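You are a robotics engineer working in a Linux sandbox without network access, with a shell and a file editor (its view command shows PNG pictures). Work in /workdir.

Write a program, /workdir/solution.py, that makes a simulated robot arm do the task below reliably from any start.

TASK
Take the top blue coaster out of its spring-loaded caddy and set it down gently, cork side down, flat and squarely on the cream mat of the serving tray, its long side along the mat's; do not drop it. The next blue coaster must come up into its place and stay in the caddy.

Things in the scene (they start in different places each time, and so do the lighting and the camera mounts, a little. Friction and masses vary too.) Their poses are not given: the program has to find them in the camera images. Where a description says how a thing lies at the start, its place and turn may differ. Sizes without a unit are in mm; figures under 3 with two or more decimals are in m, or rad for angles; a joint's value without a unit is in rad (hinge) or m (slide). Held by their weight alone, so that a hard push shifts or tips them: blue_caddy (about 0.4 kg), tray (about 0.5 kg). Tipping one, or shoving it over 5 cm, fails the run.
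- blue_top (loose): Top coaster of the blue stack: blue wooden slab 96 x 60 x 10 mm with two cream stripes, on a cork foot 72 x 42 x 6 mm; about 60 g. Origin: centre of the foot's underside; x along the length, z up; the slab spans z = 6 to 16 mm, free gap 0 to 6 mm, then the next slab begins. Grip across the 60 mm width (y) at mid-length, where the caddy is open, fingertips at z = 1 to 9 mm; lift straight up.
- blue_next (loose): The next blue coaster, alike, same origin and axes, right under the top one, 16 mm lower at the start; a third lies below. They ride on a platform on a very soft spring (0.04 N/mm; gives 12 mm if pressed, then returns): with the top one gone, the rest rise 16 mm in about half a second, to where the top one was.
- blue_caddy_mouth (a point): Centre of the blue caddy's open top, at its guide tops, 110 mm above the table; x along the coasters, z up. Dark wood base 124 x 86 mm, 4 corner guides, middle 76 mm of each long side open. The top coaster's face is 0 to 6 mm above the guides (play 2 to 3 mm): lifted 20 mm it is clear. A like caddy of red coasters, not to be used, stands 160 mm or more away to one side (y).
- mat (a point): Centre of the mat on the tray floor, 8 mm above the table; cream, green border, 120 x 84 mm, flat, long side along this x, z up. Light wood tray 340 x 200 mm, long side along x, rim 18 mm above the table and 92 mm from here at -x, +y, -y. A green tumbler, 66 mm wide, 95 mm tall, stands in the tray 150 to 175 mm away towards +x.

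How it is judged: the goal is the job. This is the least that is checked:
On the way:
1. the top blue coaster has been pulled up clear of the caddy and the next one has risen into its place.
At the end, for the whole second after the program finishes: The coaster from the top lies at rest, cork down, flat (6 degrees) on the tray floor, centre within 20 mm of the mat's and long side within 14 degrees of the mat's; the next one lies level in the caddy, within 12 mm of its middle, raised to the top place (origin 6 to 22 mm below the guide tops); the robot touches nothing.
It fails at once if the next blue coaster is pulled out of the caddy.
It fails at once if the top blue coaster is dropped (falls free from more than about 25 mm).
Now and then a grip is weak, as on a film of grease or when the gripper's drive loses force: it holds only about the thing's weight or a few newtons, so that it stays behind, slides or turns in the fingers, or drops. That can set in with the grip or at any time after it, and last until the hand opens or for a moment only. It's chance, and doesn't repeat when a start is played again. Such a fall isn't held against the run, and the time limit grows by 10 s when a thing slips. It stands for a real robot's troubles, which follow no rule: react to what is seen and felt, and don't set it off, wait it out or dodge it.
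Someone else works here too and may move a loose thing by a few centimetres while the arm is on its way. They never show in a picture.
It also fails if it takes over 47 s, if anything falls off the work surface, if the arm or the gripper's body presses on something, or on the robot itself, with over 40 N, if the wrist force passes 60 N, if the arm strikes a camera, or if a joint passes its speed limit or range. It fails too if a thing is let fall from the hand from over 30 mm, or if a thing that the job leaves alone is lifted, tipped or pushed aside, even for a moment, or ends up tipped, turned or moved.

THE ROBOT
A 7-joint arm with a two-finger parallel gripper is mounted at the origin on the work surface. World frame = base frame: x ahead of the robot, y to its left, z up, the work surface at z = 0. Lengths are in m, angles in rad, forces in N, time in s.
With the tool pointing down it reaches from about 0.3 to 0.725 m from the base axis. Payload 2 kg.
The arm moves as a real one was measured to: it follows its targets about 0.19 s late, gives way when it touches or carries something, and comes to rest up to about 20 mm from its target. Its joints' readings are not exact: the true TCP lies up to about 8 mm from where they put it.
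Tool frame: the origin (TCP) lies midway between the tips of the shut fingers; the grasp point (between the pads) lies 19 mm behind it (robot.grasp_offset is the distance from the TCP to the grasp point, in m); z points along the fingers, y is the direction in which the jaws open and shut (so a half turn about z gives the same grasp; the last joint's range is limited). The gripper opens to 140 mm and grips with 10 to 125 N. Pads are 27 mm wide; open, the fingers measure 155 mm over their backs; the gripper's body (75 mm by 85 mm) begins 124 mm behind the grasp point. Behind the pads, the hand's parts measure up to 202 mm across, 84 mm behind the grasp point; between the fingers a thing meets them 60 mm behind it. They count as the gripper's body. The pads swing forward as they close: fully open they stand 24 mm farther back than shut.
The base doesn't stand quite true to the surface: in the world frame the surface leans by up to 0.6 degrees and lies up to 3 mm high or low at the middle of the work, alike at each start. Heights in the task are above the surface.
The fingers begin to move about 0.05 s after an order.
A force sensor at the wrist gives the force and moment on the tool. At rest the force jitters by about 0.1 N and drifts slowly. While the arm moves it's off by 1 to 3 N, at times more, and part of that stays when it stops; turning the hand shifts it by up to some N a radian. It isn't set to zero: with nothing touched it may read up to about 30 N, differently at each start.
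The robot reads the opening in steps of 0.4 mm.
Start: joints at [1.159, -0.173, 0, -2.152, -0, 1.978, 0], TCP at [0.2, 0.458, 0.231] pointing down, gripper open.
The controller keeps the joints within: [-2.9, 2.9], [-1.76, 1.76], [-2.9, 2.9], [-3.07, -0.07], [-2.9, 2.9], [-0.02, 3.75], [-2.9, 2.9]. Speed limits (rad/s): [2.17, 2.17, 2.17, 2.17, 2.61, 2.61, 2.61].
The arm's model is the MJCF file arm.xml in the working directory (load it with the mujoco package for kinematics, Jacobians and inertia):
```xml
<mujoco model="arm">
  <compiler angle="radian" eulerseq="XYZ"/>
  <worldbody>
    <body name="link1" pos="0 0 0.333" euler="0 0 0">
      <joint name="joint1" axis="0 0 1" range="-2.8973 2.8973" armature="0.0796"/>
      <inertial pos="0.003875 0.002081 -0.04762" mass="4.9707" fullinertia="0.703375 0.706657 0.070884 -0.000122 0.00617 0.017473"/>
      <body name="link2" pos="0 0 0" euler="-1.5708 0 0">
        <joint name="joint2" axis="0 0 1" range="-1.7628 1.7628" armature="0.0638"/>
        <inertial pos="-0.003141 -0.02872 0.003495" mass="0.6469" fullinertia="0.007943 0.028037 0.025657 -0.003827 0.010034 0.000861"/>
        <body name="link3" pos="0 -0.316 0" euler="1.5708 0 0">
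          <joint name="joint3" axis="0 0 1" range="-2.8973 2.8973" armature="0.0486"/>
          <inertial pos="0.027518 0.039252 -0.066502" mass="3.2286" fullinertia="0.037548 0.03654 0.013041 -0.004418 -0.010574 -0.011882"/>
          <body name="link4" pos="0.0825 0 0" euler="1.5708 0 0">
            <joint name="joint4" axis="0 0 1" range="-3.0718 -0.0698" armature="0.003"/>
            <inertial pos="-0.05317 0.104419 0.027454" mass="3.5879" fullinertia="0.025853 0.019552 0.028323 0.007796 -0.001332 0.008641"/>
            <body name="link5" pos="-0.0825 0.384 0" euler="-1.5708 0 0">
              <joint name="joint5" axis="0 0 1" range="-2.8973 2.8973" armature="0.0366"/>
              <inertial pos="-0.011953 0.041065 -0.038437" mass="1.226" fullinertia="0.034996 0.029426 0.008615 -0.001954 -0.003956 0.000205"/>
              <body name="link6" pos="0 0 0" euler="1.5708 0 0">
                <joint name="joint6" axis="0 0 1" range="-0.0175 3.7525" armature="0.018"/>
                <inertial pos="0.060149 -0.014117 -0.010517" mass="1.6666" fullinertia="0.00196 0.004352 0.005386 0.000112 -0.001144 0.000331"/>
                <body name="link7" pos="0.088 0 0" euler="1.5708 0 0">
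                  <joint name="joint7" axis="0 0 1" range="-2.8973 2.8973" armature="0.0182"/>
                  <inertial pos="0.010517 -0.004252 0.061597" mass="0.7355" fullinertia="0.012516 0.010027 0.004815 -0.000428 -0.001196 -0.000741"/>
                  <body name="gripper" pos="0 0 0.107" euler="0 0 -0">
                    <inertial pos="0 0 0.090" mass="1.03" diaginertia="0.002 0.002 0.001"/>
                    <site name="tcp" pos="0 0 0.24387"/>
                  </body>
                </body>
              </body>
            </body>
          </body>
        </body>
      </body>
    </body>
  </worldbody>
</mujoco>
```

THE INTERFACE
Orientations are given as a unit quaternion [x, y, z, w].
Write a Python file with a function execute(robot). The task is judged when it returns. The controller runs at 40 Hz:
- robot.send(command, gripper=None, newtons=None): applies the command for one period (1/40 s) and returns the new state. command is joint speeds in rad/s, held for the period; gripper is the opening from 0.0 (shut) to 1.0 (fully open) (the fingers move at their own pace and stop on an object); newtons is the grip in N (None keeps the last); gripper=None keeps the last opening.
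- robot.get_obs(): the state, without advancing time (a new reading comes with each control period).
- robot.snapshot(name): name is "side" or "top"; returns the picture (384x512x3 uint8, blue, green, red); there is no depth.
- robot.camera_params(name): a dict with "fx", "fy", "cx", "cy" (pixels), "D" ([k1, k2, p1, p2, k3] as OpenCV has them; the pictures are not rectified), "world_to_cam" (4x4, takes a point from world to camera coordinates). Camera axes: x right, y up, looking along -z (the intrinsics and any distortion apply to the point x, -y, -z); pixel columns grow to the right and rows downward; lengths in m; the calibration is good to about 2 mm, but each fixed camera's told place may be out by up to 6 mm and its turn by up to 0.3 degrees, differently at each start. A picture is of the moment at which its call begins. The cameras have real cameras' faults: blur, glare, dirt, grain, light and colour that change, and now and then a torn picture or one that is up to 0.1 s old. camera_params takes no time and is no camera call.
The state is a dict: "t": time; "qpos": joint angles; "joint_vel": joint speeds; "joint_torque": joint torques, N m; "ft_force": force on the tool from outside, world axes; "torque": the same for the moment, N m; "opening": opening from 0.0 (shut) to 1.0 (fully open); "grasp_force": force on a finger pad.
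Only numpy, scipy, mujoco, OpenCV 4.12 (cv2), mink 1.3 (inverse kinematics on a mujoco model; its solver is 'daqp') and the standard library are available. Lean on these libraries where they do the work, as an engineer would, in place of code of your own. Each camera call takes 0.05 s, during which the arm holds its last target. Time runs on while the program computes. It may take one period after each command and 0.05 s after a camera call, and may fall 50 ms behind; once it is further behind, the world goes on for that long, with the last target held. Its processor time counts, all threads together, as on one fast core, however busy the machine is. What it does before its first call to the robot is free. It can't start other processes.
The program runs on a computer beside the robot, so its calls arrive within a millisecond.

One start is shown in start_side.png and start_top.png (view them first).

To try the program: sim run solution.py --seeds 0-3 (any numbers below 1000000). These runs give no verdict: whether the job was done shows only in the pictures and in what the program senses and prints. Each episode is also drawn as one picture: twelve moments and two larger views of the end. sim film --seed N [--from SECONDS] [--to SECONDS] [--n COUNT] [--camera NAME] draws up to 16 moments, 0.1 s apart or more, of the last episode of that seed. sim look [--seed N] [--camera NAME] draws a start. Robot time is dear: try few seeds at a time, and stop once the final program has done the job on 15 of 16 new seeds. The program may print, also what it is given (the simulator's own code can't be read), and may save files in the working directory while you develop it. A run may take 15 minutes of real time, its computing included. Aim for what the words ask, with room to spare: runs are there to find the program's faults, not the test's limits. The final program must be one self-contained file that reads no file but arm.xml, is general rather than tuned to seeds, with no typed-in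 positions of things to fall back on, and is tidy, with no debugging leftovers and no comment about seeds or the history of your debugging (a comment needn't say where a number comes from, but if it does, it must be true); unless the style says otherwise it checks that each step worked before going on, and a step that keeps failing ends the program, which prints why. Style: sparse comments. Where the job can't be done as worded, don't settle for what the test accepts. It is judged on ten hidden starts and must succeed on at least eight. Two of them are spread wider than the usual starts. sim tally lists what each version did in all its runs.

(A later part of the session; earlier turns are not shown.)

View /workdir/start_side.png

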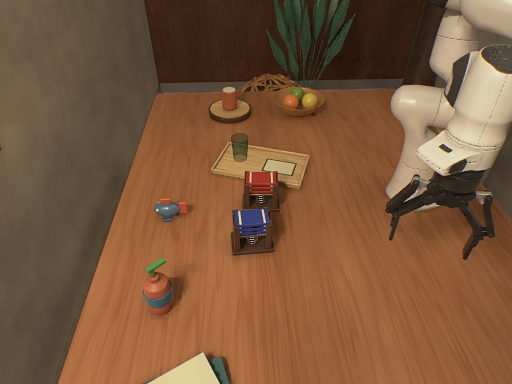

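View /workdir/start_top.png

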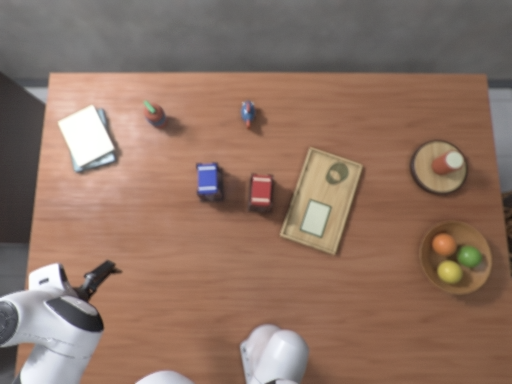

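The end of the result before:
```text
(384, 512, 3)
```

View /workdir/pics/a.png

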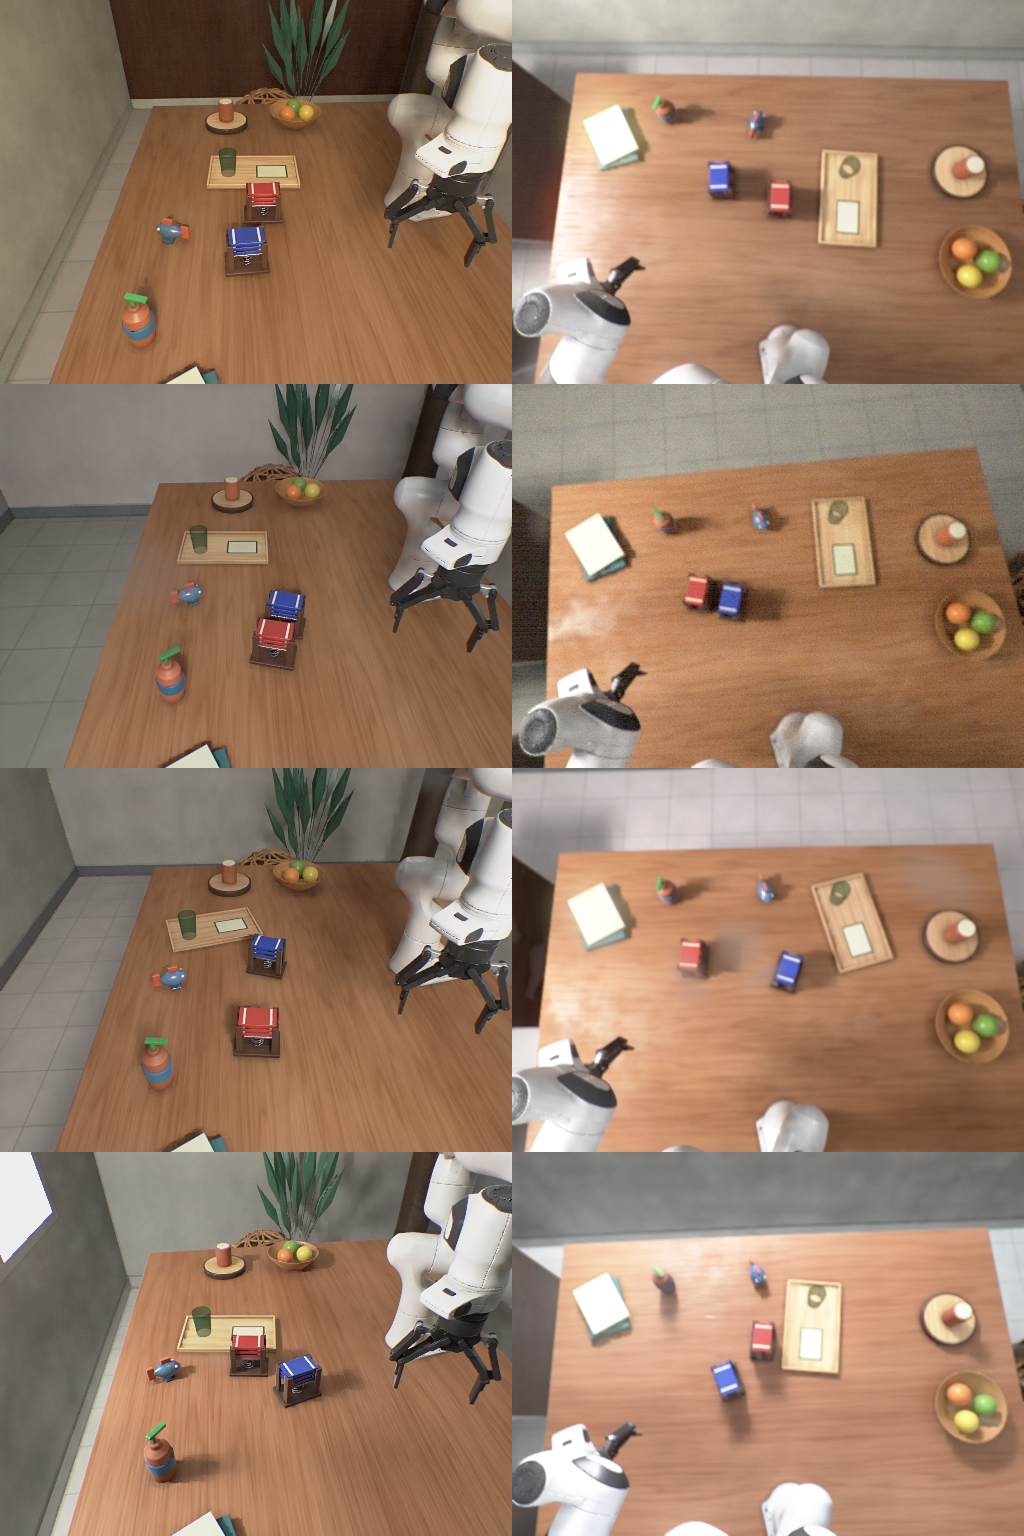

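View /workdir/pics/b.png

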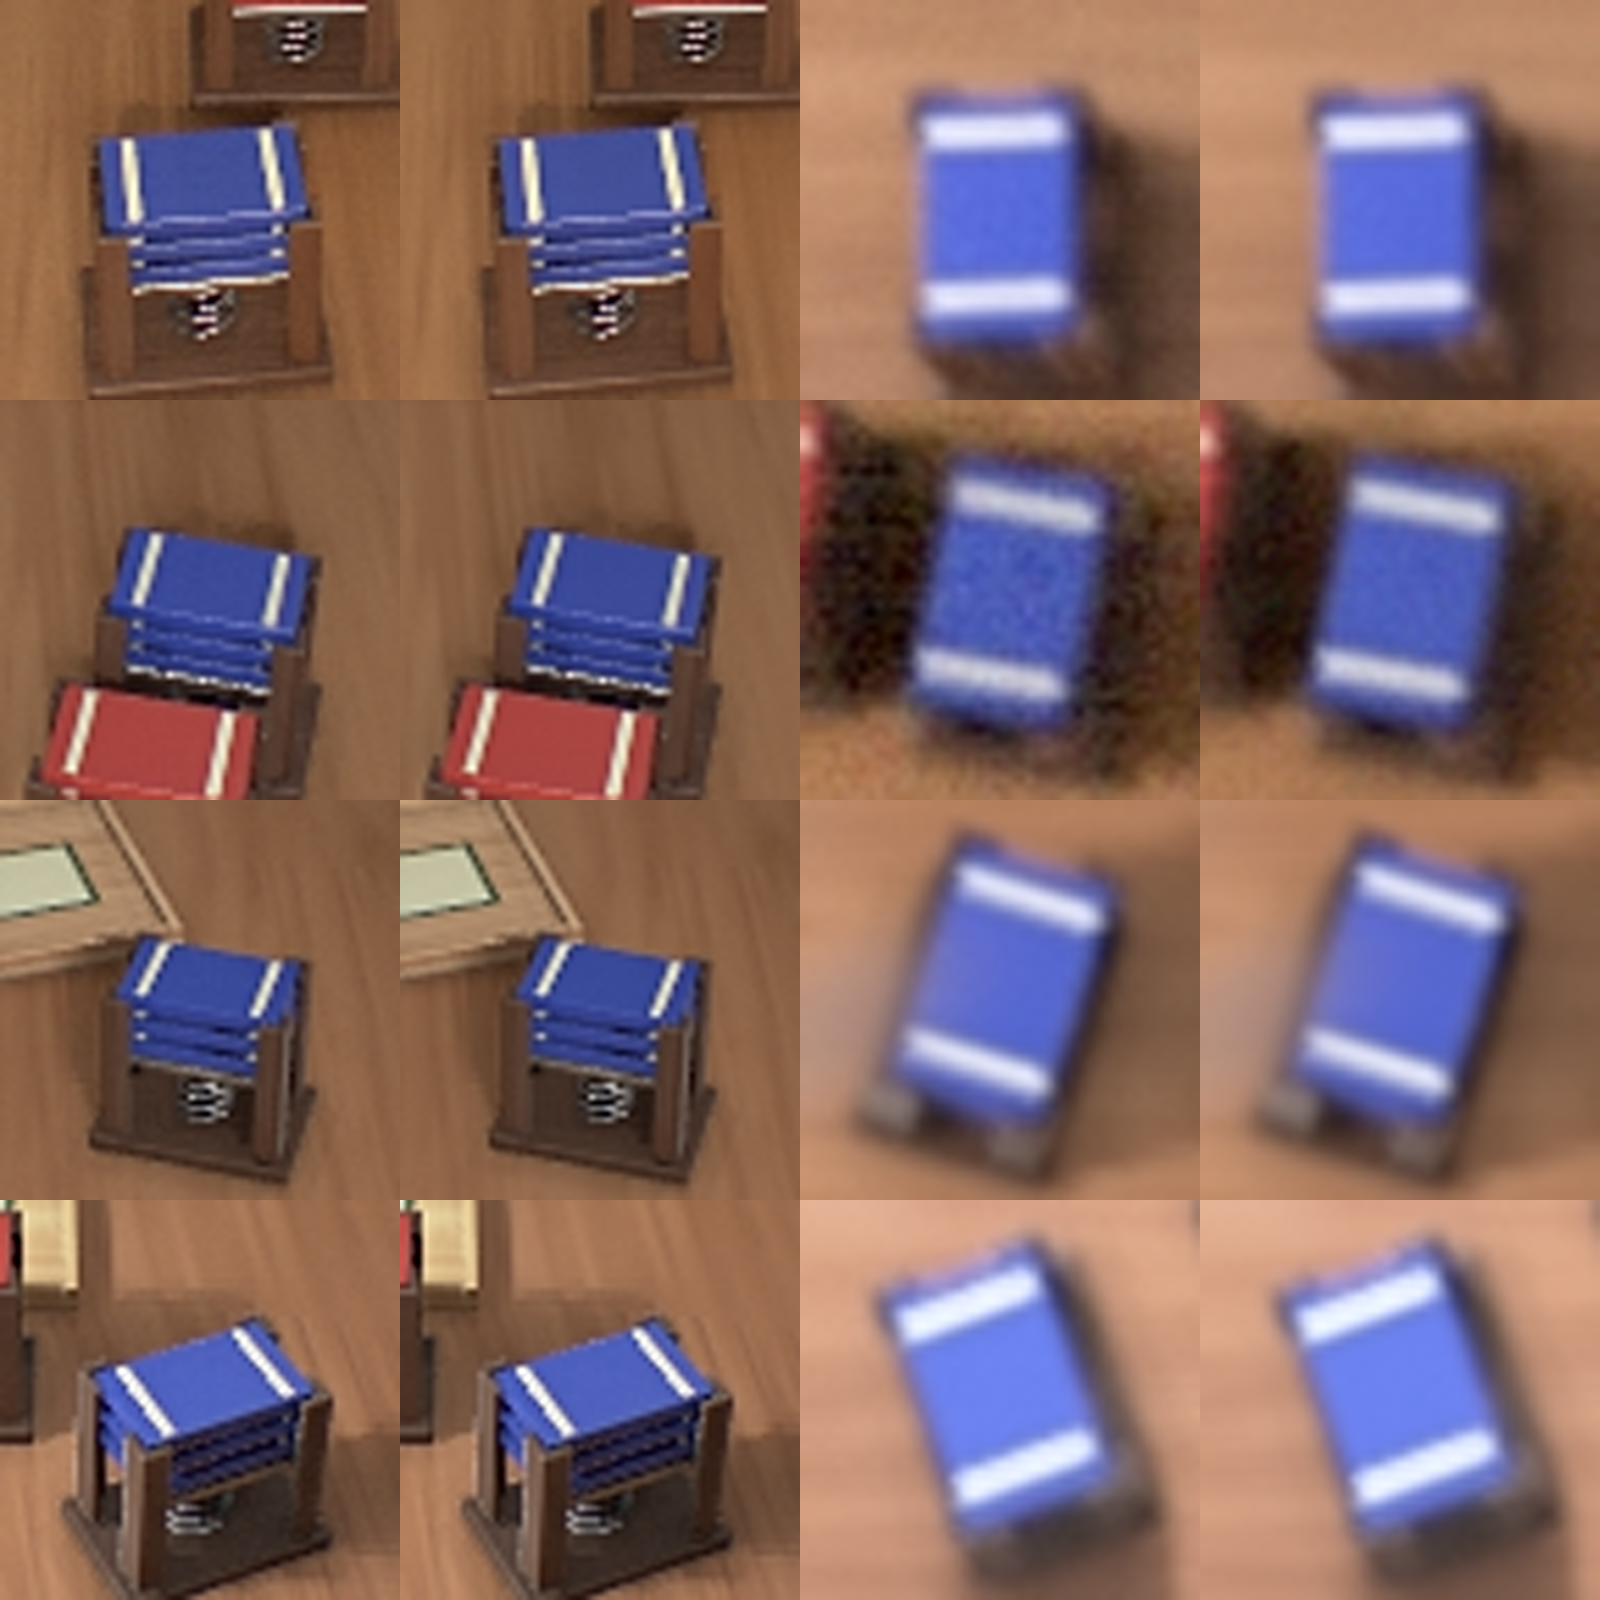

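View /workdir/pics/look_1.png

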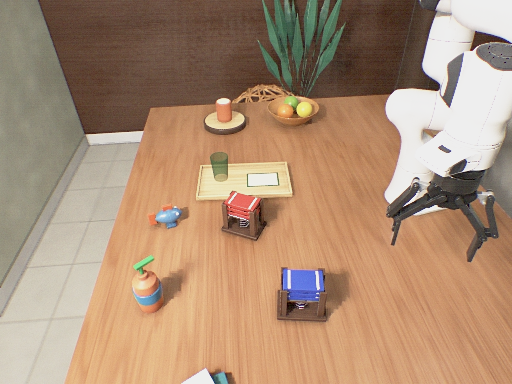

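```bash
cd /workdir; cat > dev/v2.py <<'E'
import pickle,glob,cv2,numpy as np
fs=sorted(glob.glob('data/cap_*'))
def proj(p,P):
    T=np.diag([1,-1,-1.])@p['world_to_cam'][:3]
    K=np.array([[p['fx'],0,p['cx']],[0,p['fy'],p['cy']],[0,0,1]])
    return cv2.projectPoints(P.reshape(-1,3),cv2.Rodrigues(T[:,:3])[0],T[:,3],K,p['D'])[0].reshape(P.shape[:-1]+(2,)).astype(np.float32)
def back(p,uv,z):
    T=np.diag([1,-1,-1.])@p['world_to_cam'][:3]
    K=np.array([[p['fx'],0,p['cx']],[0,p['fy'],p['cy']],[0,0,1]])
    n=cv2.undistortPoints(np.array([[uv]],float),K,p['D'])[0,0]
    d=T[:,:3].T@np.r_[n,1];o=-T[:,:3].T@T[:,3]
    return o+d*(z-o[2])/d[2]
mats=[(336,217),(332,175),(345,171),(299,192)];bl=[(207,179),(219,216),(277,202),(215,228)];rd=[(268,197),(186,207),(179,188),(250,186)]
rows=[]
for f,m,b,r_ in zip(fs,mats,bl,rd):
    d=pickle.load(open(f,'rb'));r=[]
    print(back(d['top_p'],m,.008),back(d['top_p'],b,.113),back(d['top_p'],r_,.113))
    for uv,z,h in((m,.008,.1),(b,.113,.1)):
        c=back(d['top_p'],uv,z)
        g=np.linspace(-h,h,400);X,Y=np.meshgrid(g,-g)
        P=c+np.stack([X,Y,0*X],-1)
        for cam in('top','side'):
            r.append(cv2.remap(np.median(d[cam],0).astype(np.uint8),proj(d[cam+'_p'],P),None,cv2.INTER_CUBIC))
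    rows.append(np.hstack(r))
cv2.imwrite('pics/a.png',np.vstack(rows))
E
python dev/v2.py
```

View /workdir/pics/a.png

```text
[ 0.44620747 -0.21657729  0.008     ] [0.5518504  0.23585642 0.113     ] [0.49561989 0.03159704 0.113     ]
[ 0.59054686 -0.24161347  0.008     ] [0.46566305 0.17710017 0.113     ] [0.50674301 0.28292616 0.113     ]
[ 0.62172652 -0.27943852  0.008     ] [ 0.49531549 -0.02125745  0.113     ] [0.54958315 0.29611692 0.113     ]
[ 0.54283989 -0.09634175  0.008     ] [0.41211036 0.19821433 0.113     ] [0.5475306  0.07942104 0.113     ]
```

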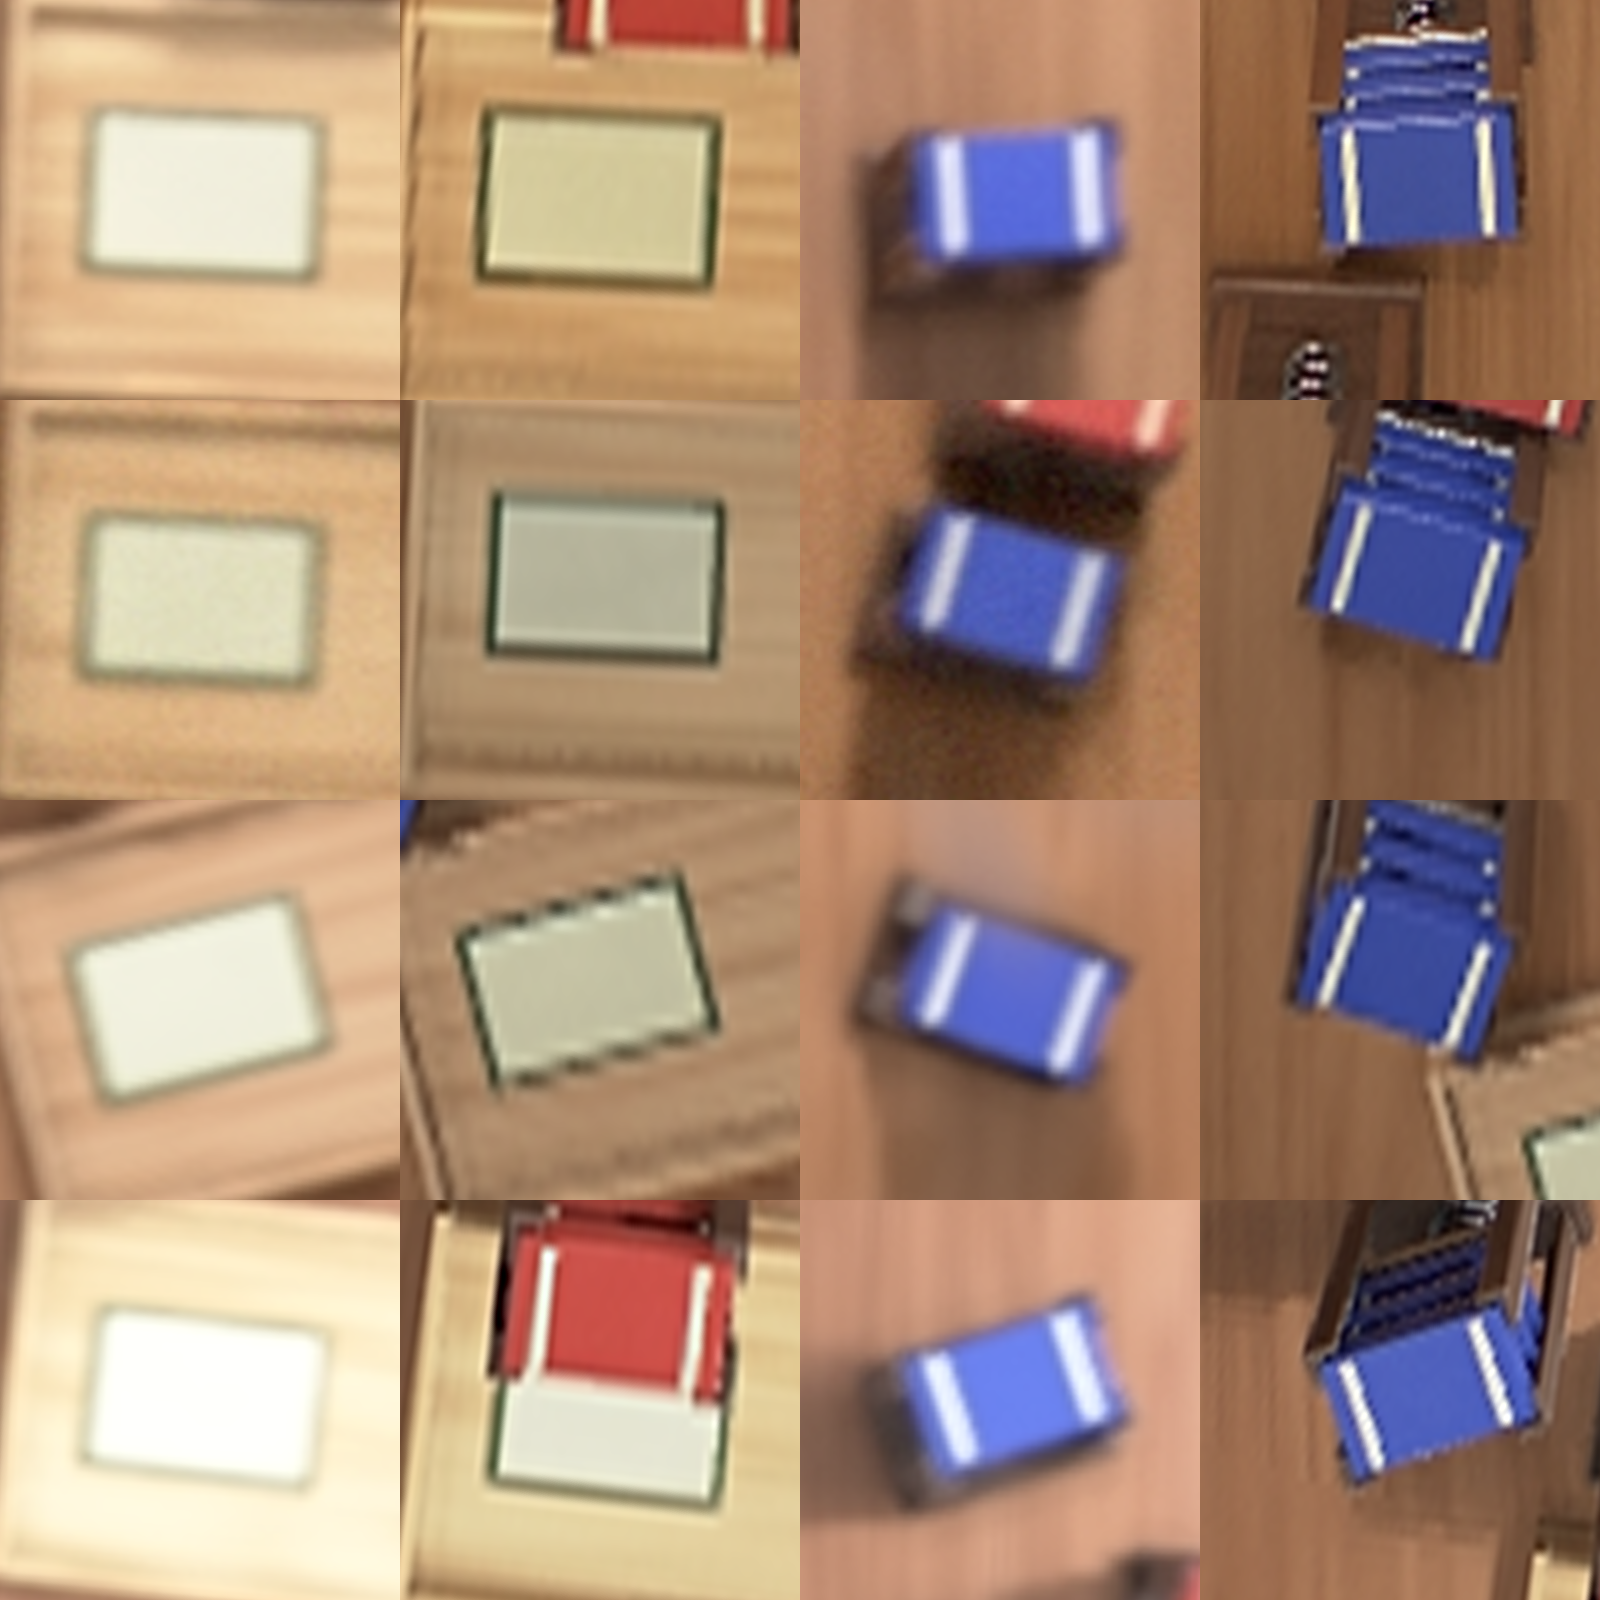

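```bash
cd /workdir; cat > dev/p1.py <<'E'
"""Serve the top blue coaster from its spring-loaded caddy onto the tray's mat."""
from collections import deque
from typing import NamedTuple

import cv2
import mink
import mujoco
import numpy as np
from scipy.optimize import minimize

DT = 1 / 40
CAMERAS = ("top", "side")
UP = np.array([0.0, 0.0, 1.0])


class Failure(Exception):
    pass


class Pose(NamedTuple):
    pos: np.ndarray
    yaw: float
    score: float = 1.0


def rot_z(yaw):
    c, s = np.cos(yaw), np.sin(yaw)
    return np.array([[c, -s, 0], [s, c, 0], [0, 0, 1]])


def fold(angle):
    """Wrap an angle for things that look alike after a half turn."""
    return (angle + np.pi / 2) % np.pi - np.pi / 2


def at_height(pos, z):
    return np.array([pos[0], pos[1], z])


def grid(half_x, half_y, step):
    nx, ny = round(half_x / step), round(half_y / step)
    y, x = np.mgrid[-ny:ny + 1, -nx:nx + 1] * step
    return np.stack([x, y, np.zeros_like(x)], -1)


def soft_box(x, y, half_x, half_y):
    edge = 0.003
    return (1 + np.tanh((half_x - abs(x)) / edge)) * (1 + np.tanh((half_y - abs(y)) / edge)) / 4


class Coaster:
    """Pattern of a coaster's face: thin lines to fit it, and a colour to tell it apart."""
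    window = (0.054, 0.036)
    fit_window = (0.044, 0.036)
    min_score = 0.45

    @staticmethod
    def template(x, y):
        return soft_box(abs(x) - 0.0335, y, 0.0035, 0.028), soft_box(x, y, 0.048, 0.030)

    @staticmethod
    def features(image):
        blue, green, red = cv2.split(image)
        kernel = np.ones((7, 7), np.uint8)
        tint = np.clip((blue - np.maximum(red, green)) / (blue + 20), 0, 0.3)
        return (cv2.morphologyEx(green, cv2.MORPH_TOPHAT, kernel),
                cv2.morphologyEx(tint, cv2.MORPH_CLOSE, kernel))


class Mat:
    window = (0.072, 0.054)
    fit_window = (0.068, 0.050)
    min_score = 0.4

    @staticmethod
    def template(x, y):
        face = soft_box(x, y, 0.060, 0.042)
        return face - soft_box(x, y, 0.056, 0.038), face

    @staticmethod
    def features(image):
        blue, green, red = cv2.split(image)
        return (cv2.morphologyEx(red, cv2.MORPH_BLACKHAT, np.ones((5, 5), np.uint8)),
                np.clip((blue + green) / (2 * red + 10), 0.7, 1.1))


class Camera:
    def __init__(self, params):
        extrinsic = np.diag([1.0, -1.0, -1.0]) @ np.asarray(params["world_to_cam"])[:3]
        self.rot, self.shift = extrinsic[:, :3], extrinsic[:, 3]
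        self.origin = -self.rot.T @ self.shift
        self.matrix = np.array([[params["fx"], 0, params["cx"]], [0, params["fy"], params["cy"]], [0, 0, 1]])
        self.distortion = np.asarray(params["D"], float)
        self.features = {}

    def update(self, frames):
        image = cv2.undistort(np.median(frames, axis=0).astype(np.float32), self.matrix, self.distortion)
        self.features = {pattern: pattern.features(image) for pattern in (Coaster, Mat)}

    def rectify(self, feature, pos, yaw, shape, step):
        """Resample a picture on a level grid centred on pos and turned by yaw."""
        axes = rot_z(yaw)[:, :2] * step
        corner = pos - axes @ [(shape[1] - 1) / 2, (shape[0] - 1) / 2]
        homography = self.matrix @ np.c_[self.rot @ axes, self.rot @ corner + self.shift]
        return cv2.warpPerspective(feature, homography, shape[::-1], flags=cv2.INTER_LINEAR | cv2.WARP_INVERSE_MAP)

    def find(self, pattern, centre, radius):
        """Best match of the pattern in the level plane through centre, or None."""
        step = 0.003
        points = grid(*pattern.window, step)
        templates = [t.astype(np.float32) for t in pattern.template(points[..., 0], points[..., 1])]
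        offsets = grid(radius, radius, step)
        outside = np.linalg.norm(offsets, axis=-1) > radius
        shape = tuple(np.add(offsets.shape[:2], points.shape[:2]) - 1)
        best = Pose(centre, 0.0, 0.0)
        for yaw in np.radians(np.arange(-90, 90, 7.5)):
            lines, colour = (
                cv2.matchTemplate(self.rectify(f, centre, yaw, shape, step), t, cv2.TM_CCOEFF_NORMED).clip(0)
                for f, t in zip(self.features[pattern], templates))
            score = np.where(outside, 0, np.sqrt(lines * colour))
            peak = np.unravel_index(score.argmax(), score.shape)
            if score[peak] > best.score:
                best = Pose(centre + rot_z(yaw) @ offsets[peak], yaw, float(score[peak]))
        return self.refine(pattern, best) if best.score > 0*pattern.min_score else None

    def refine(self, pattern, guess):
        step = 0.0015
        points = grid(*pattern.fit_window, step)
        template = pattern.template(points[..., 0], points[..., 1])[0]
        template -= template.mean()

        def pose(v):
            return guess.pos + [v[0] * 1e-3, v[1] * 1e-3, 0], guess.yaw + np.radians(v[2])

        def cost(v):
            patch = self.rectify(self.features[pattern][0], *pose(v), template.shape, step)
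            return -np.mean(patch * template) / (patch.std() + 1e-6)

        fit = minimize(cost, np.zeros(3), method="Nelder-Mead",
                       options={"initial_simplex": 2 * np.eye(4, 3), "xatol": 0.1, "maxfev": 120})
        return Pose(*pose(fit.x), guess.score)
E
cat > dev/t1.py <<'E'
import sys,pickle,glob,time;sys.path.insert(0,'dev')
from p1 import *
cv2.setNumThreads(1)
np.set_printoptions(precision=4,suppress=True)
for f in sorted(glob.glob('data/cap_*')):
    d=pickle.load(open(f,'rb'))
    for pat,z in((Coaster,.113),(Mat,.008)):
      for c in CAMERAS:
        cam=Camera(d[c+'_p']);t=time.time();cam.update(d[c][:3]);t1=time.time()
        r=cam.find(pat,np.array([.5,0,z]),.5)
        print(pat.__name__,c,r.pos,round(np.degrees(r.yaw),1),round(r.score,2),round(t1-t,3),round(time.time()-t1,3))
    print()
E
python dev/t1.py
```

```text
Coaster top [0.5616 0.2395 0.113 ] 3.1 0.88 0.02 0.101
Coaster side [0.5612 0.2454 0.113 ] 3.1 0.82 0.013 0.099
Mat top [ 0.4477 -0.2136  0.008 ] -2.6 0.91 0.015 0.114
Mat side [ 0.4451 -0.2159  0.008 ] -2.8 0.87 0.013 0.11

Coaster top [0.4718 0.1816 0.113 ] -17.0 0.89 0.017 0.1
Coaster side [0.4738 0.1887 0.113 ] -16.2 0.85 0.012 0.097
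Mat top [ 0.5907 -0.2414  0.008 ] -2.5 0.89 0.015 0.112
Mat side [ 0.5937 -0.2298  0.008 ] -2.5 0.86 0.012 0.108

Coaster top [ 0.5016 -0.0186  0.113 ] -20.1 0.9 0.014 0.1
Coaster side [ 0.4974 -0.0084  0.113 ] -19.2 0.84 0.015 0.098
Mat top [ 0.6208 -0.2786  0.008 ] 14.4 0.93 0.014 0.113
Mat side [ 0.6154 -0.2706  0.008 ] 14.7 0.91 0.015 0.109

Coaster top [0.4195 0.2041 0.113 ] 18.1 0.86 0.013 0.097
Coaster side [0.4256 0.2011 0.113 ] 18.2 0.79 0.012 0.096
Mat top [ 0.5458 -0.0946  0.008 ] -6.6 0.88 0.013 0.114
Mat side [0.4035 0.0984 0.008 ] 17.3 0.54 0.012 0.108
```

```bash
cd /workdir; sed -i 's/> 0\*pattern/> pattern/' dev/p1.py; cat > dev/p2.py <<'E'


class Arm:
    """Moves the downward-pointing hand, trimming out the arm's steady tracking error."""
    LAG_TICKS = 8
    TRIM_GAIN = 2.5
    MAX_JOINT_SPEED = 1.5

    def __init__(self, robot):
        model = mujoco.MjModel.from_xml_path("arm.xml")
        self.plan, self.actual = mink.Configuration(model), mink.Configuration(model)
        self.reach = mink.FrameTask("tcp", "site", position_cost=1.0, orientation_cost=0.5)
        self.posture = mink.PostureTask(model, cost=[0, 0, 0.01, 0, 0, 0, 0])
        self.limits = [mink.ConfigurationLimit(model, min_distance_from_limits=0.05)]
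        self.robot = robot
        self.obs = robot.get_obs()
        self.target = np.array(self.obs["qpos"])
        self.plan.update(self.target)
        self.posture.set_target(self.target)
        self.history = deque([self.target] * self.LAG_TICKS, self.LAG_TICKS)
        self.forces = deque([self.obs["ft_force"]], 8)
        self.trim = np.zeros(7)
        self.jaw_goal, self.newtons = 0.14, 20
        self.read_pose()
        self.goal, self.goal_yaw = self.pos, self.yaw

    def read_pose(self):
        self.actual.update(self.obs["qpos"])
        tcp = self.actual.get_transform_frame_to_world("tcp", "site").as_matrix()
        self.pos, self.yaw = tcp[:3, 3], np.arctan2(tcp[1, 0], tcp[0, 0])

    def tick(self, trim=True):
        rotation = mink.SO3.from_matrix(rot_z(self.goal_yaw) @ np.diag([1.0, -1.0, -1.0]))
        self.reach.set_target(mink.SE3.from_rotation_and_translation(rotation, self.goal))
        for _ in range(2):
            speed = mink.solve_ik(self.plan, [self.reach, self.posture], DT, "daqp", 1e-6, limits=self.limits)
            self.plan.integrate_inplace(speed, DT)
        if trim:
            self.trim = np.clip(self.trim + self.TRIM_GAIN * DT * (self.history[0] - self.obs["qpos"]), -0.08, 0.08)
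        self.history.append(self.plan.q)
        speed = (self.plan.q + self.trim - self.target) / DT
        speed /= max(1.0, abs(speed).max() / self.MAX_JOINT_SPEED)
        self.target = self.target + speed * DT
        self.obs = self.robot.send(speed, gripper=self.jaw_goal / 0.14, newtons=self.newtons)
        self.forces.append(self.obs["ft_force"])
        self.read_pose()

    def wait(self, seconds, trim=True):
        for _ in range(round(seconds / DT)):
            self.tick(trim)

    def move(self, pos, yaw=None, speed=0.25):
        start, start_yaw = self.goal, self.goal_yaw
        turn = 0.0 if yaw is None else yaw - start_yaw
        distance = np.linalg.norm(pos - start)
        seconds = max(distance / speed, abs(turn) / 0.9, np.sqrt(distance / 0.25), 0.25)
        for u in np.linspace(0, 1, int(seconds / DT) + 1)[1:]:
            s = u ** 3 * (10 - 15 * u + 6 * u * u)
            self.goal, self.goal_yaw = start + s * (pos - start), start_yaw + s * turn
            self.tick()
E
cat > dev/log.py <<'E'

import pickle as _pk, time as _tm, traceback as _tb
_LOG=[];_SN=[]
_tick=Arm.tick
def _t(self,*a,**k):
    r=_tick(self,*a,**k);o=self.obs
    _LOG.append(np.r_[o['t'],self.goal,self.pos,o['ft_force'],o['opening']*140,o['grasp_force'],self.goal_yaw,self.yaw,o['torque'],self.trim,self.plan.q-o['qpos'],self.jaw_goal*1e3]);return r
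Arm.tick=_t
class _R:
    def __init__(s,r):s.r=r
    def __getattr__(s,n):return getattr(s.r,n)
    def snapshot(s,n):
        i=s.r.snapshot(n);_SN.append((s.r.get_obs()['t'],n,i));return i
_ex=execute
def execute(robot):
    np.set_printoptions(precision=4,suppress=True)
    try:_ex(_R(robot))
    except Exception: print(_tb.format_exc())
    finally:
        n='data/run_%d.pkl'%(_tm.time()*1000%1e9)
        print(n)
        _pk.dump({'log':np.array(_LOG),'snaps':_SN,**{c+'_p':robot.camera_params(c) for c in CAMERAS}},open(n,'wb'))
E
cat > dev/e1.py <<'E'
def execute(robot):
    a=Arm(robot)
    cams={c:Camera(robot.camera_params(c)) for c in CAMERAS}
    def look():
        for c in cams: cams[c].update([robot.snapshot(c) for _ in range(3)])
    look()
    t=cams['top'].find(Coaster,np.array([.5,0,.113]),.5);s=cams['side'].find(Coaster,t.pos,.03)
    m=cams['top'].find(Mat,np.array([.5,0,.008]),.5)
    p=(t.pos+s.pos)/2
    def probe(zmin,v=.015):
        a.wait(.6);f0=np.mean(a.forces,0)
        while a.goal[2]>zmin and a.obs['ft_force'][2]-f0[2]<5:
            a.goal=a.goal-UP*v*DT;a.tick()
        print('touch',a.obs['t'],a.pos,a.goal,a.obs['opening']*140)
    a.jaw_goal=.01
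    a.move(p+UP*.06,t.yaw);a.move(p+UP*.02);a.wait(1);look()
    probe(.07)
    a.move(p+UP*.06);a.wait(.5);look()
    a.move(at_height(m.pos,.18),m.yaw);a.move(m.pos+UP*.025);look()
    for j in(0.01,.06,.085):
        a.jaw_goal=j
        probe(-.03);a.move(a.pos+UP*.015)
    a.move(at_height(m.pos,.1))
E
cat dev/p1.py dev/p2.py dev/e1.py dev/log.py > dev/run.py; sim run dev/run.py --seeds 0-1; python -c "import matplotlib"
```

```text
seed 0: ran (19.91 s, 0.31 s of it while the program computed)
  peaks (forces smoothed over 0.04 s; joint_speed as a share of its limit): {'wrist_N': 7.23, 'joint_speed': 0.62}
  printed:
    touch 7.5333 [ 0.5001 -0.0135  0.1034] [ 0.4995 -0.0134  0.0966] 10.024
    touch 13.2333 [ 0.618  -0.2776  0.013 ] [ 0.6208 -0.2786  0.0097] 10.024
    touch 15.4583 [ 0.6127 -0.2753  0.0106] [ 0.618  -0.2776  0.0073] 60.14399999999999
    touch 17.8083 [ 0.6098 -0.274   0.0063] [ 0.6127 -0.2753  0.0034] 84.84599999999998
    data/run_188554619.pkl
seed 1: ran (19.27 s, 0.3 s of it while the program computed)
  peaks (forces smoothed over 0.04 s; joint_speed as a share of its limit): {'wrist_N': 8.31, 'joint_speed': 0.5}
  printed:
    touch 6.7 [0.4227 0.2026 0.1023] [0.4225 0.2026 0.0959] 10.024
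    touch 12.55 [ 0.5432 -0.0942  0.011 ] [ 0.5458 -0.0947  0.0094] 10.024
    touch 14.775 [ 0.5392 -0.0935  0.0082] [ 0.5432 -0.0942  0.0054] 60.14399999999999
    touch 17.15 [ 0.5329 -0.0924  0.0043] [ 0.5392 -0.0935  0.0004] 84.84599999999998
    data/run_188554479.pkl
seed 0 drawn, picture: /workdir/pics/film_6_0.png
seed 1 drawn, picture: /workdir/pics/film_6_1.png
2 run
Traceback (most recent call last):
  File "<string>", line 1, in <module>
    import matplotlib
ModuleNotFoundError: No module named 'matplotlib'
```

```bash
cd /workdir; cat > dev/plot.py <<'E'
import sys,pickle,cv2,numpy as np
L=pickle.load(open(sys.argv[1],'rb'))['log']
if len(sys.argv)>2: L=L[(L[:,0]>float(sys.argv[2]))&(L[:,0]<float(sys.argv[3]))]
t=L[:,0]
def pan(Y,name,lim=None):
    W,H=1500,230;im=np.full((H,W,3),255,np.uint8)
    lo,hi=lim or (Y.min(),Y.max()+1e-6)
    fx=lambda t:60+(t-L[0,0])/(L[-1,0]-L[0,0])*(W-70);fy=lambda y:H-15-(np.clip(y,lo,hi)-lo)/(hi-lo)*(H-30)
    for v in np.linspace(lo,hi,9):
        cv2.line(im,(60,int(fy(v))),(W,int(fy(v))),(220,)*3);cv2.putText(im,'%.1f'%v,(2,int(fy(v))+4),0,.4,(0,0,0))
    for v in range(int(t[0])+1,int(t[-1])+1):
        cv2.line(im,(int(fx(v)),0),(int(fx(v)),H),(220,)*3);cv2.putText(im,str(v),(int(fx(v)),H-2),0,.4,(0,0,0))
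    for y,c in zip(Y.T,[(0,0,255),(0,160,0),(255,0,0)]):
        cv2.polylines(im,[np.c_[fx(t),fy(y)].astype(np.int32)],False,c,1,cv2.LINE_AA)
    cv2.putText(im,name,(70,14),0,.5,(0,0,0));return im
cv2.imwrite('pics/p.png',np.vstack([pan(L[:,[3,6]]*1e3,'z goal,pos'),pan((L[:,4:7]-L[:,1:4])*1e3,'pos-goal',(-8,8)),pan(L[:,7:10]-L[0,7:10],'F',(-4,8)),pan(L[:,[10,11,-1]],'open,grasp,cmd')]))
E
python dev/plot.py data/run_188554619.pkl
```

View /workdir/pics/p.png

View /workdir/pics/film_6_0.png

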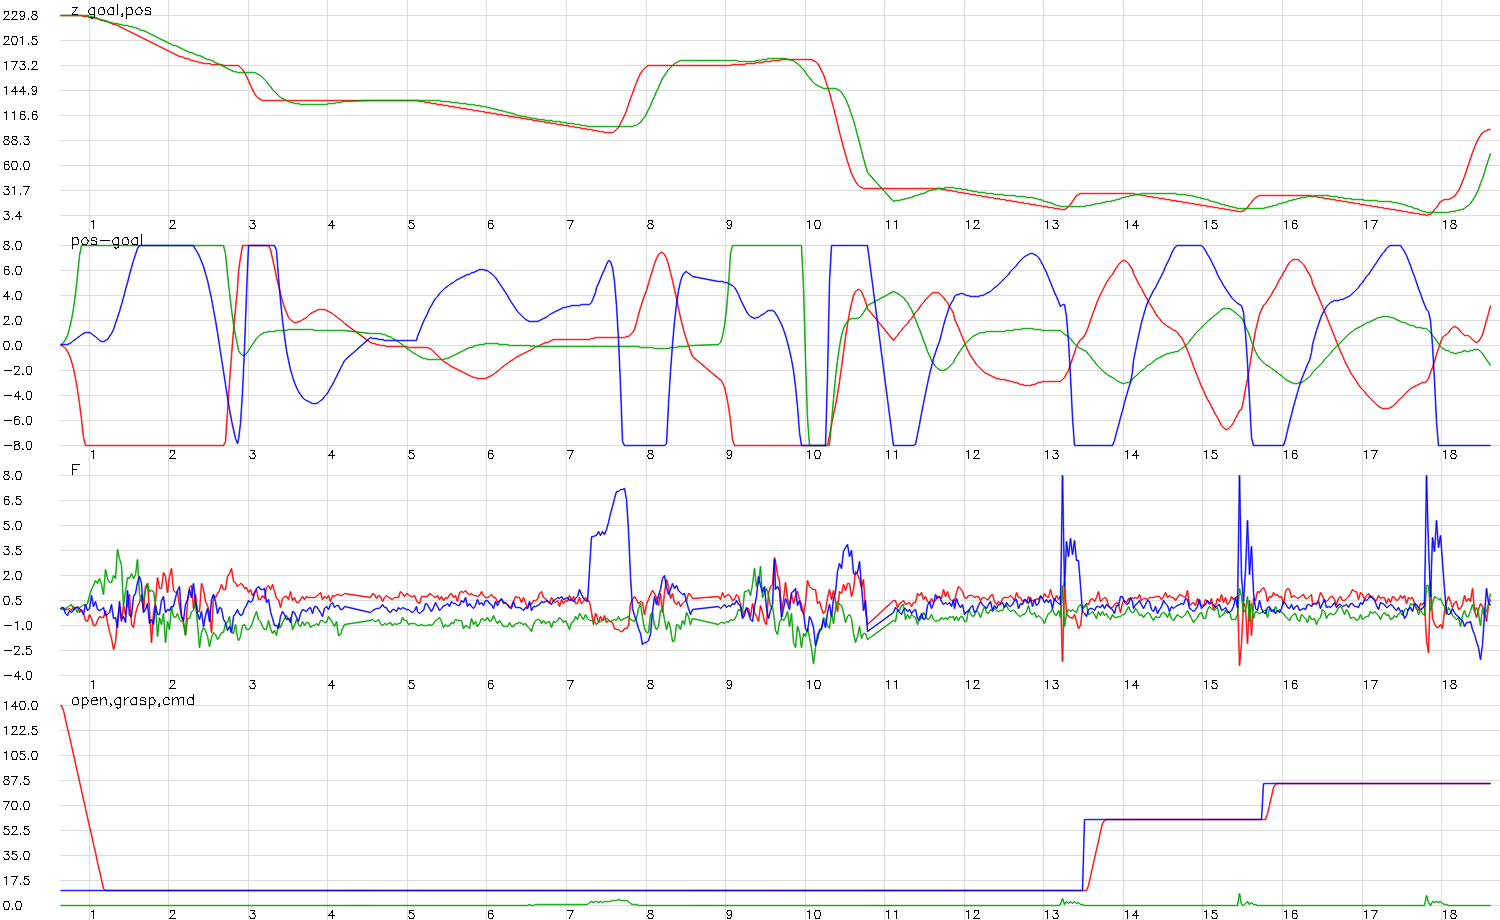

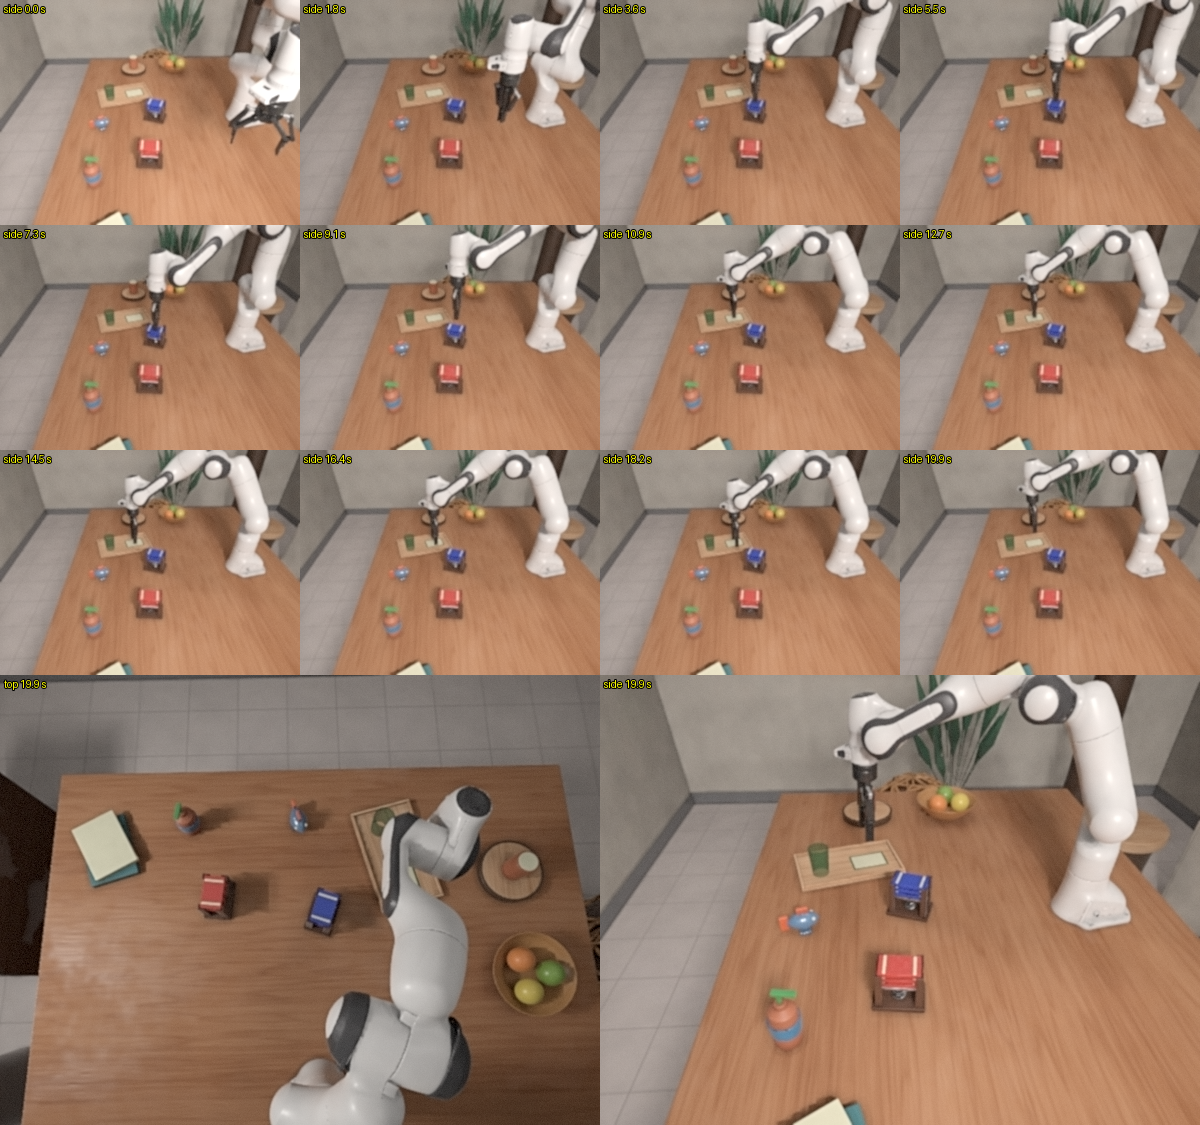

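```bash
cd /workdir; cat > dev/t2.py <<'E'
import pickle,numpy as np,mujoco,sys
np.set_printoptions(precision=3,suppress=True,linewidth=200)
exec(open('dev/p1.py').read()+open('dev/p2.py').read())
class F:
    def get_obs(s):return {'qpos':np.array([1.159,-.17153,0,-2.15266,0,1.97846,0]),'ft_force':np.zeros(3)}
    def send(s,*a,**k):return s.get_obs()
ims=[]
for f in('188554619','188554479'):
    L=pickle.load(open(f'data/run_{f}.pkl','rb'))['log']
    k=np.argmax(L[:,11]>0)
    for r in L[k-4:k+50:2]:print(r[0].round(2),(r[6]*1e3).round(1),r[7:10]-L[k-4,7:10],r[11].round(3))
    a=Arm(F());Q=[]
    for r in L:
        a.goal=r[1:4];a.goal_yaw=r[12];a.tick();Q.append(a.plan.q)
    Q=np.array(Q);T=Q+L[:,17:24];q=Q-L[:,24:31];t=L[:,0]
    v=np.gradient(q,t,axis=0);ac=np.gradient(v,t,axis=0);row=[]
    for j in range(7):
        m=abs(v[:,j])>.004
        A=np.c_[v[:,j],np.sign(v[:,j]),ac[:,j],np.ones(len(t))];e=(T-q)[:,j]
        if m.sum()>10:
            c=np.linalg.lstsq(A[m],e[m],rcond=None)[0];print(j,c*[1,1e3,1e3,1e3],np.std(A[m]@c-e[m])*1e3,m.sum())
        im=np.full((400,220,3),255,np.uint8);cv2.line(im,(0,200),(220,200),(200,)*3)
        for x,y in zip(v[:,j],e):cv2.circle(im,(int(110+x*1000),int(200-y*5000)),1,(0,0,200))
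        row.append(im)
    ims.append(np.hstack(row))
cv2.imwrite('pics/p.png',np.vstack(ims))
E
python dev/t2.py
```

View /workdir/pics/p.png

```text
6.43 115.5 [0. 0. 0.] 0.0
6.48 114.4 [-0.017 -0.007  0.063] 0.0
6.53 113.5 [-0.082 -0.302  0.397] 0.058
6.58 112.7 [ 0.149 -0.045  0.132] 0.0
6.63 112.0 [0.151 0.225 0.2  ] 0.009
6.68 111.4 [0.652 0.027 0.42 ] 0.097
6.73 110.8 [ 0.261 -0.004  0.419] 0.057
6.78 110.3 [-0.072  0.123  0.333] 0.083
6.83 109.7 [0.031 0.112 0.471] 0.089
6.88 109.2 [0.149 0.196 0.652] 0.104
6.93 108.5 [0.158 0.229 0.727] 0.115
6.98 107.9 [0.123 0.178 0.593] 0.127
7.03 107.2 [ 0.405 -0.353  0.497] 0.14
7.08 106.5 [0.386 0.143 0.407] 0.153
7.13 105.8 [-0.064  0.27   0.719] 0.166
7.18 105.1 [-0.062  0.428  0.818] 0.18
7.23 104.3 [0.291 0.57  0.49 ] 0.194
7.28 103.6 [0.059 0.21  2.311] 1.433
7.33 103.4 [-1.295  0.194  4.3  ] 2.028
7.38 103.5 [-0.741 -0.041  4.363] 2.148
7.43 103.5 [-0.852  0.108  4.4  ] 2.225
7.48 103.4 [-0.787  0.253  4.408] 2.221
7.53 103.4 [-1.088  0.236  5.141] 2.56
7.58 103.3 [-1.173  0.194  6.127] 3.027
7.63 103.2 [-1.593  0.172  7.019] 3.436
7.68 103.2 [-1.759  0.191  7.148] 3.478
7.73 103.2 [-1.583  0.333  7.196] 3.485
0 [ 0.181 15.528 14.071 -6.954] 5.706158594941194 184
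1 [ 0.24  11.93  26.097 -8.063] 14.728784860412926 463
2 [-0.055 18.648 17.217 13.719] 11.228902448035612 198
3 [ 0.25  13.515 21.518 -0.04 ] 16.98812265492439 444
5 [  0.162  30.187  16.109 -13.299] 10.761223160605141 405
6 [ 0.195 25.735 16.165  2.148] 8.228526920176948 201
5.7 115.3 [0. 0. 0.] 0.0
5.75 113.9 [0.24  0.816 0.102] 0.0
5.8 112.6 [0.079 0.078 1.396] 0.694
5.85 111.4 [0.127 0.165 0.204] 0.0
5.9 110.4 [-0.16   0.372  0.557] 0.181
5.95 109.4 [-0.309  0.258  0.102] 0.079
6.0 108.5 [-0.646 -0.408  0.694] 0.12
6.05 107.6 [ 0.121 -0.073  0.701] 0.115
6.1 106.9 [-0.17   0.224  0.745] 0.121
6.15 106.2 [-0.089  0.162  0.52 ] 0.137
6.2 105.6 [-0.336  0.361  0.765] 0.147
6.25 105.0 [-0.228  0.387  0.909] 0.159
6.3 104.3 [-0.083  0.01   0.434] 0.17
6.35 103.7 [-0.394 -0.096  0.386] 0.182
6.4 103.1 [-0.223  0.263  0.885] 0.194
6.45 102.5 [-0.508 -0.245  2.541] 1.512
6.5 102.4 [-1.341 -0.635  4.26 ] 1.826
6.55 102.4 [-1.06  -0.317  4.264] 1.91
6.6 102.4 [-1.058 -0.313  4.127] 2.004
6.65 102.4 [-1.331 -0.438  4.516] 2.117
6.7 102.3 [-1.675 -0.801  5.5  ] 2.587
6.75 102.2 [-1.762 -0.652  6.463] 3.057
6.8 102.2 [-2.146 -0.761  6.87 ] 3.457
6.85 102.2 [-2.103 -0.848  7.426] 3.503
6.9 102.2 [-2.193 -0.856  7.318] 3.514
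6.95 102.3 [-2.235 -0.64   5.086] 2.621
7.0 102.9 [-0.041  0.042 -0.211] 0.05
0 [ 0.169 19.079 14.488 -6.696] 4.317213284134216 160
1 [ 0.18  17.329 22.595 -7.419] 11.813850456277919 439
2 [-0.077 18.989 23.338 18.089] 9.829139983229439 178
3 [ 0.234  9.344 18.269  0.312] 13.65694150579075 363
5 [  0.154  28.706  15.779 -10.961] 8.547976309208048 330
6 [ 0.172 24.644 20.517  3.415] 9.547849471573018 161
```

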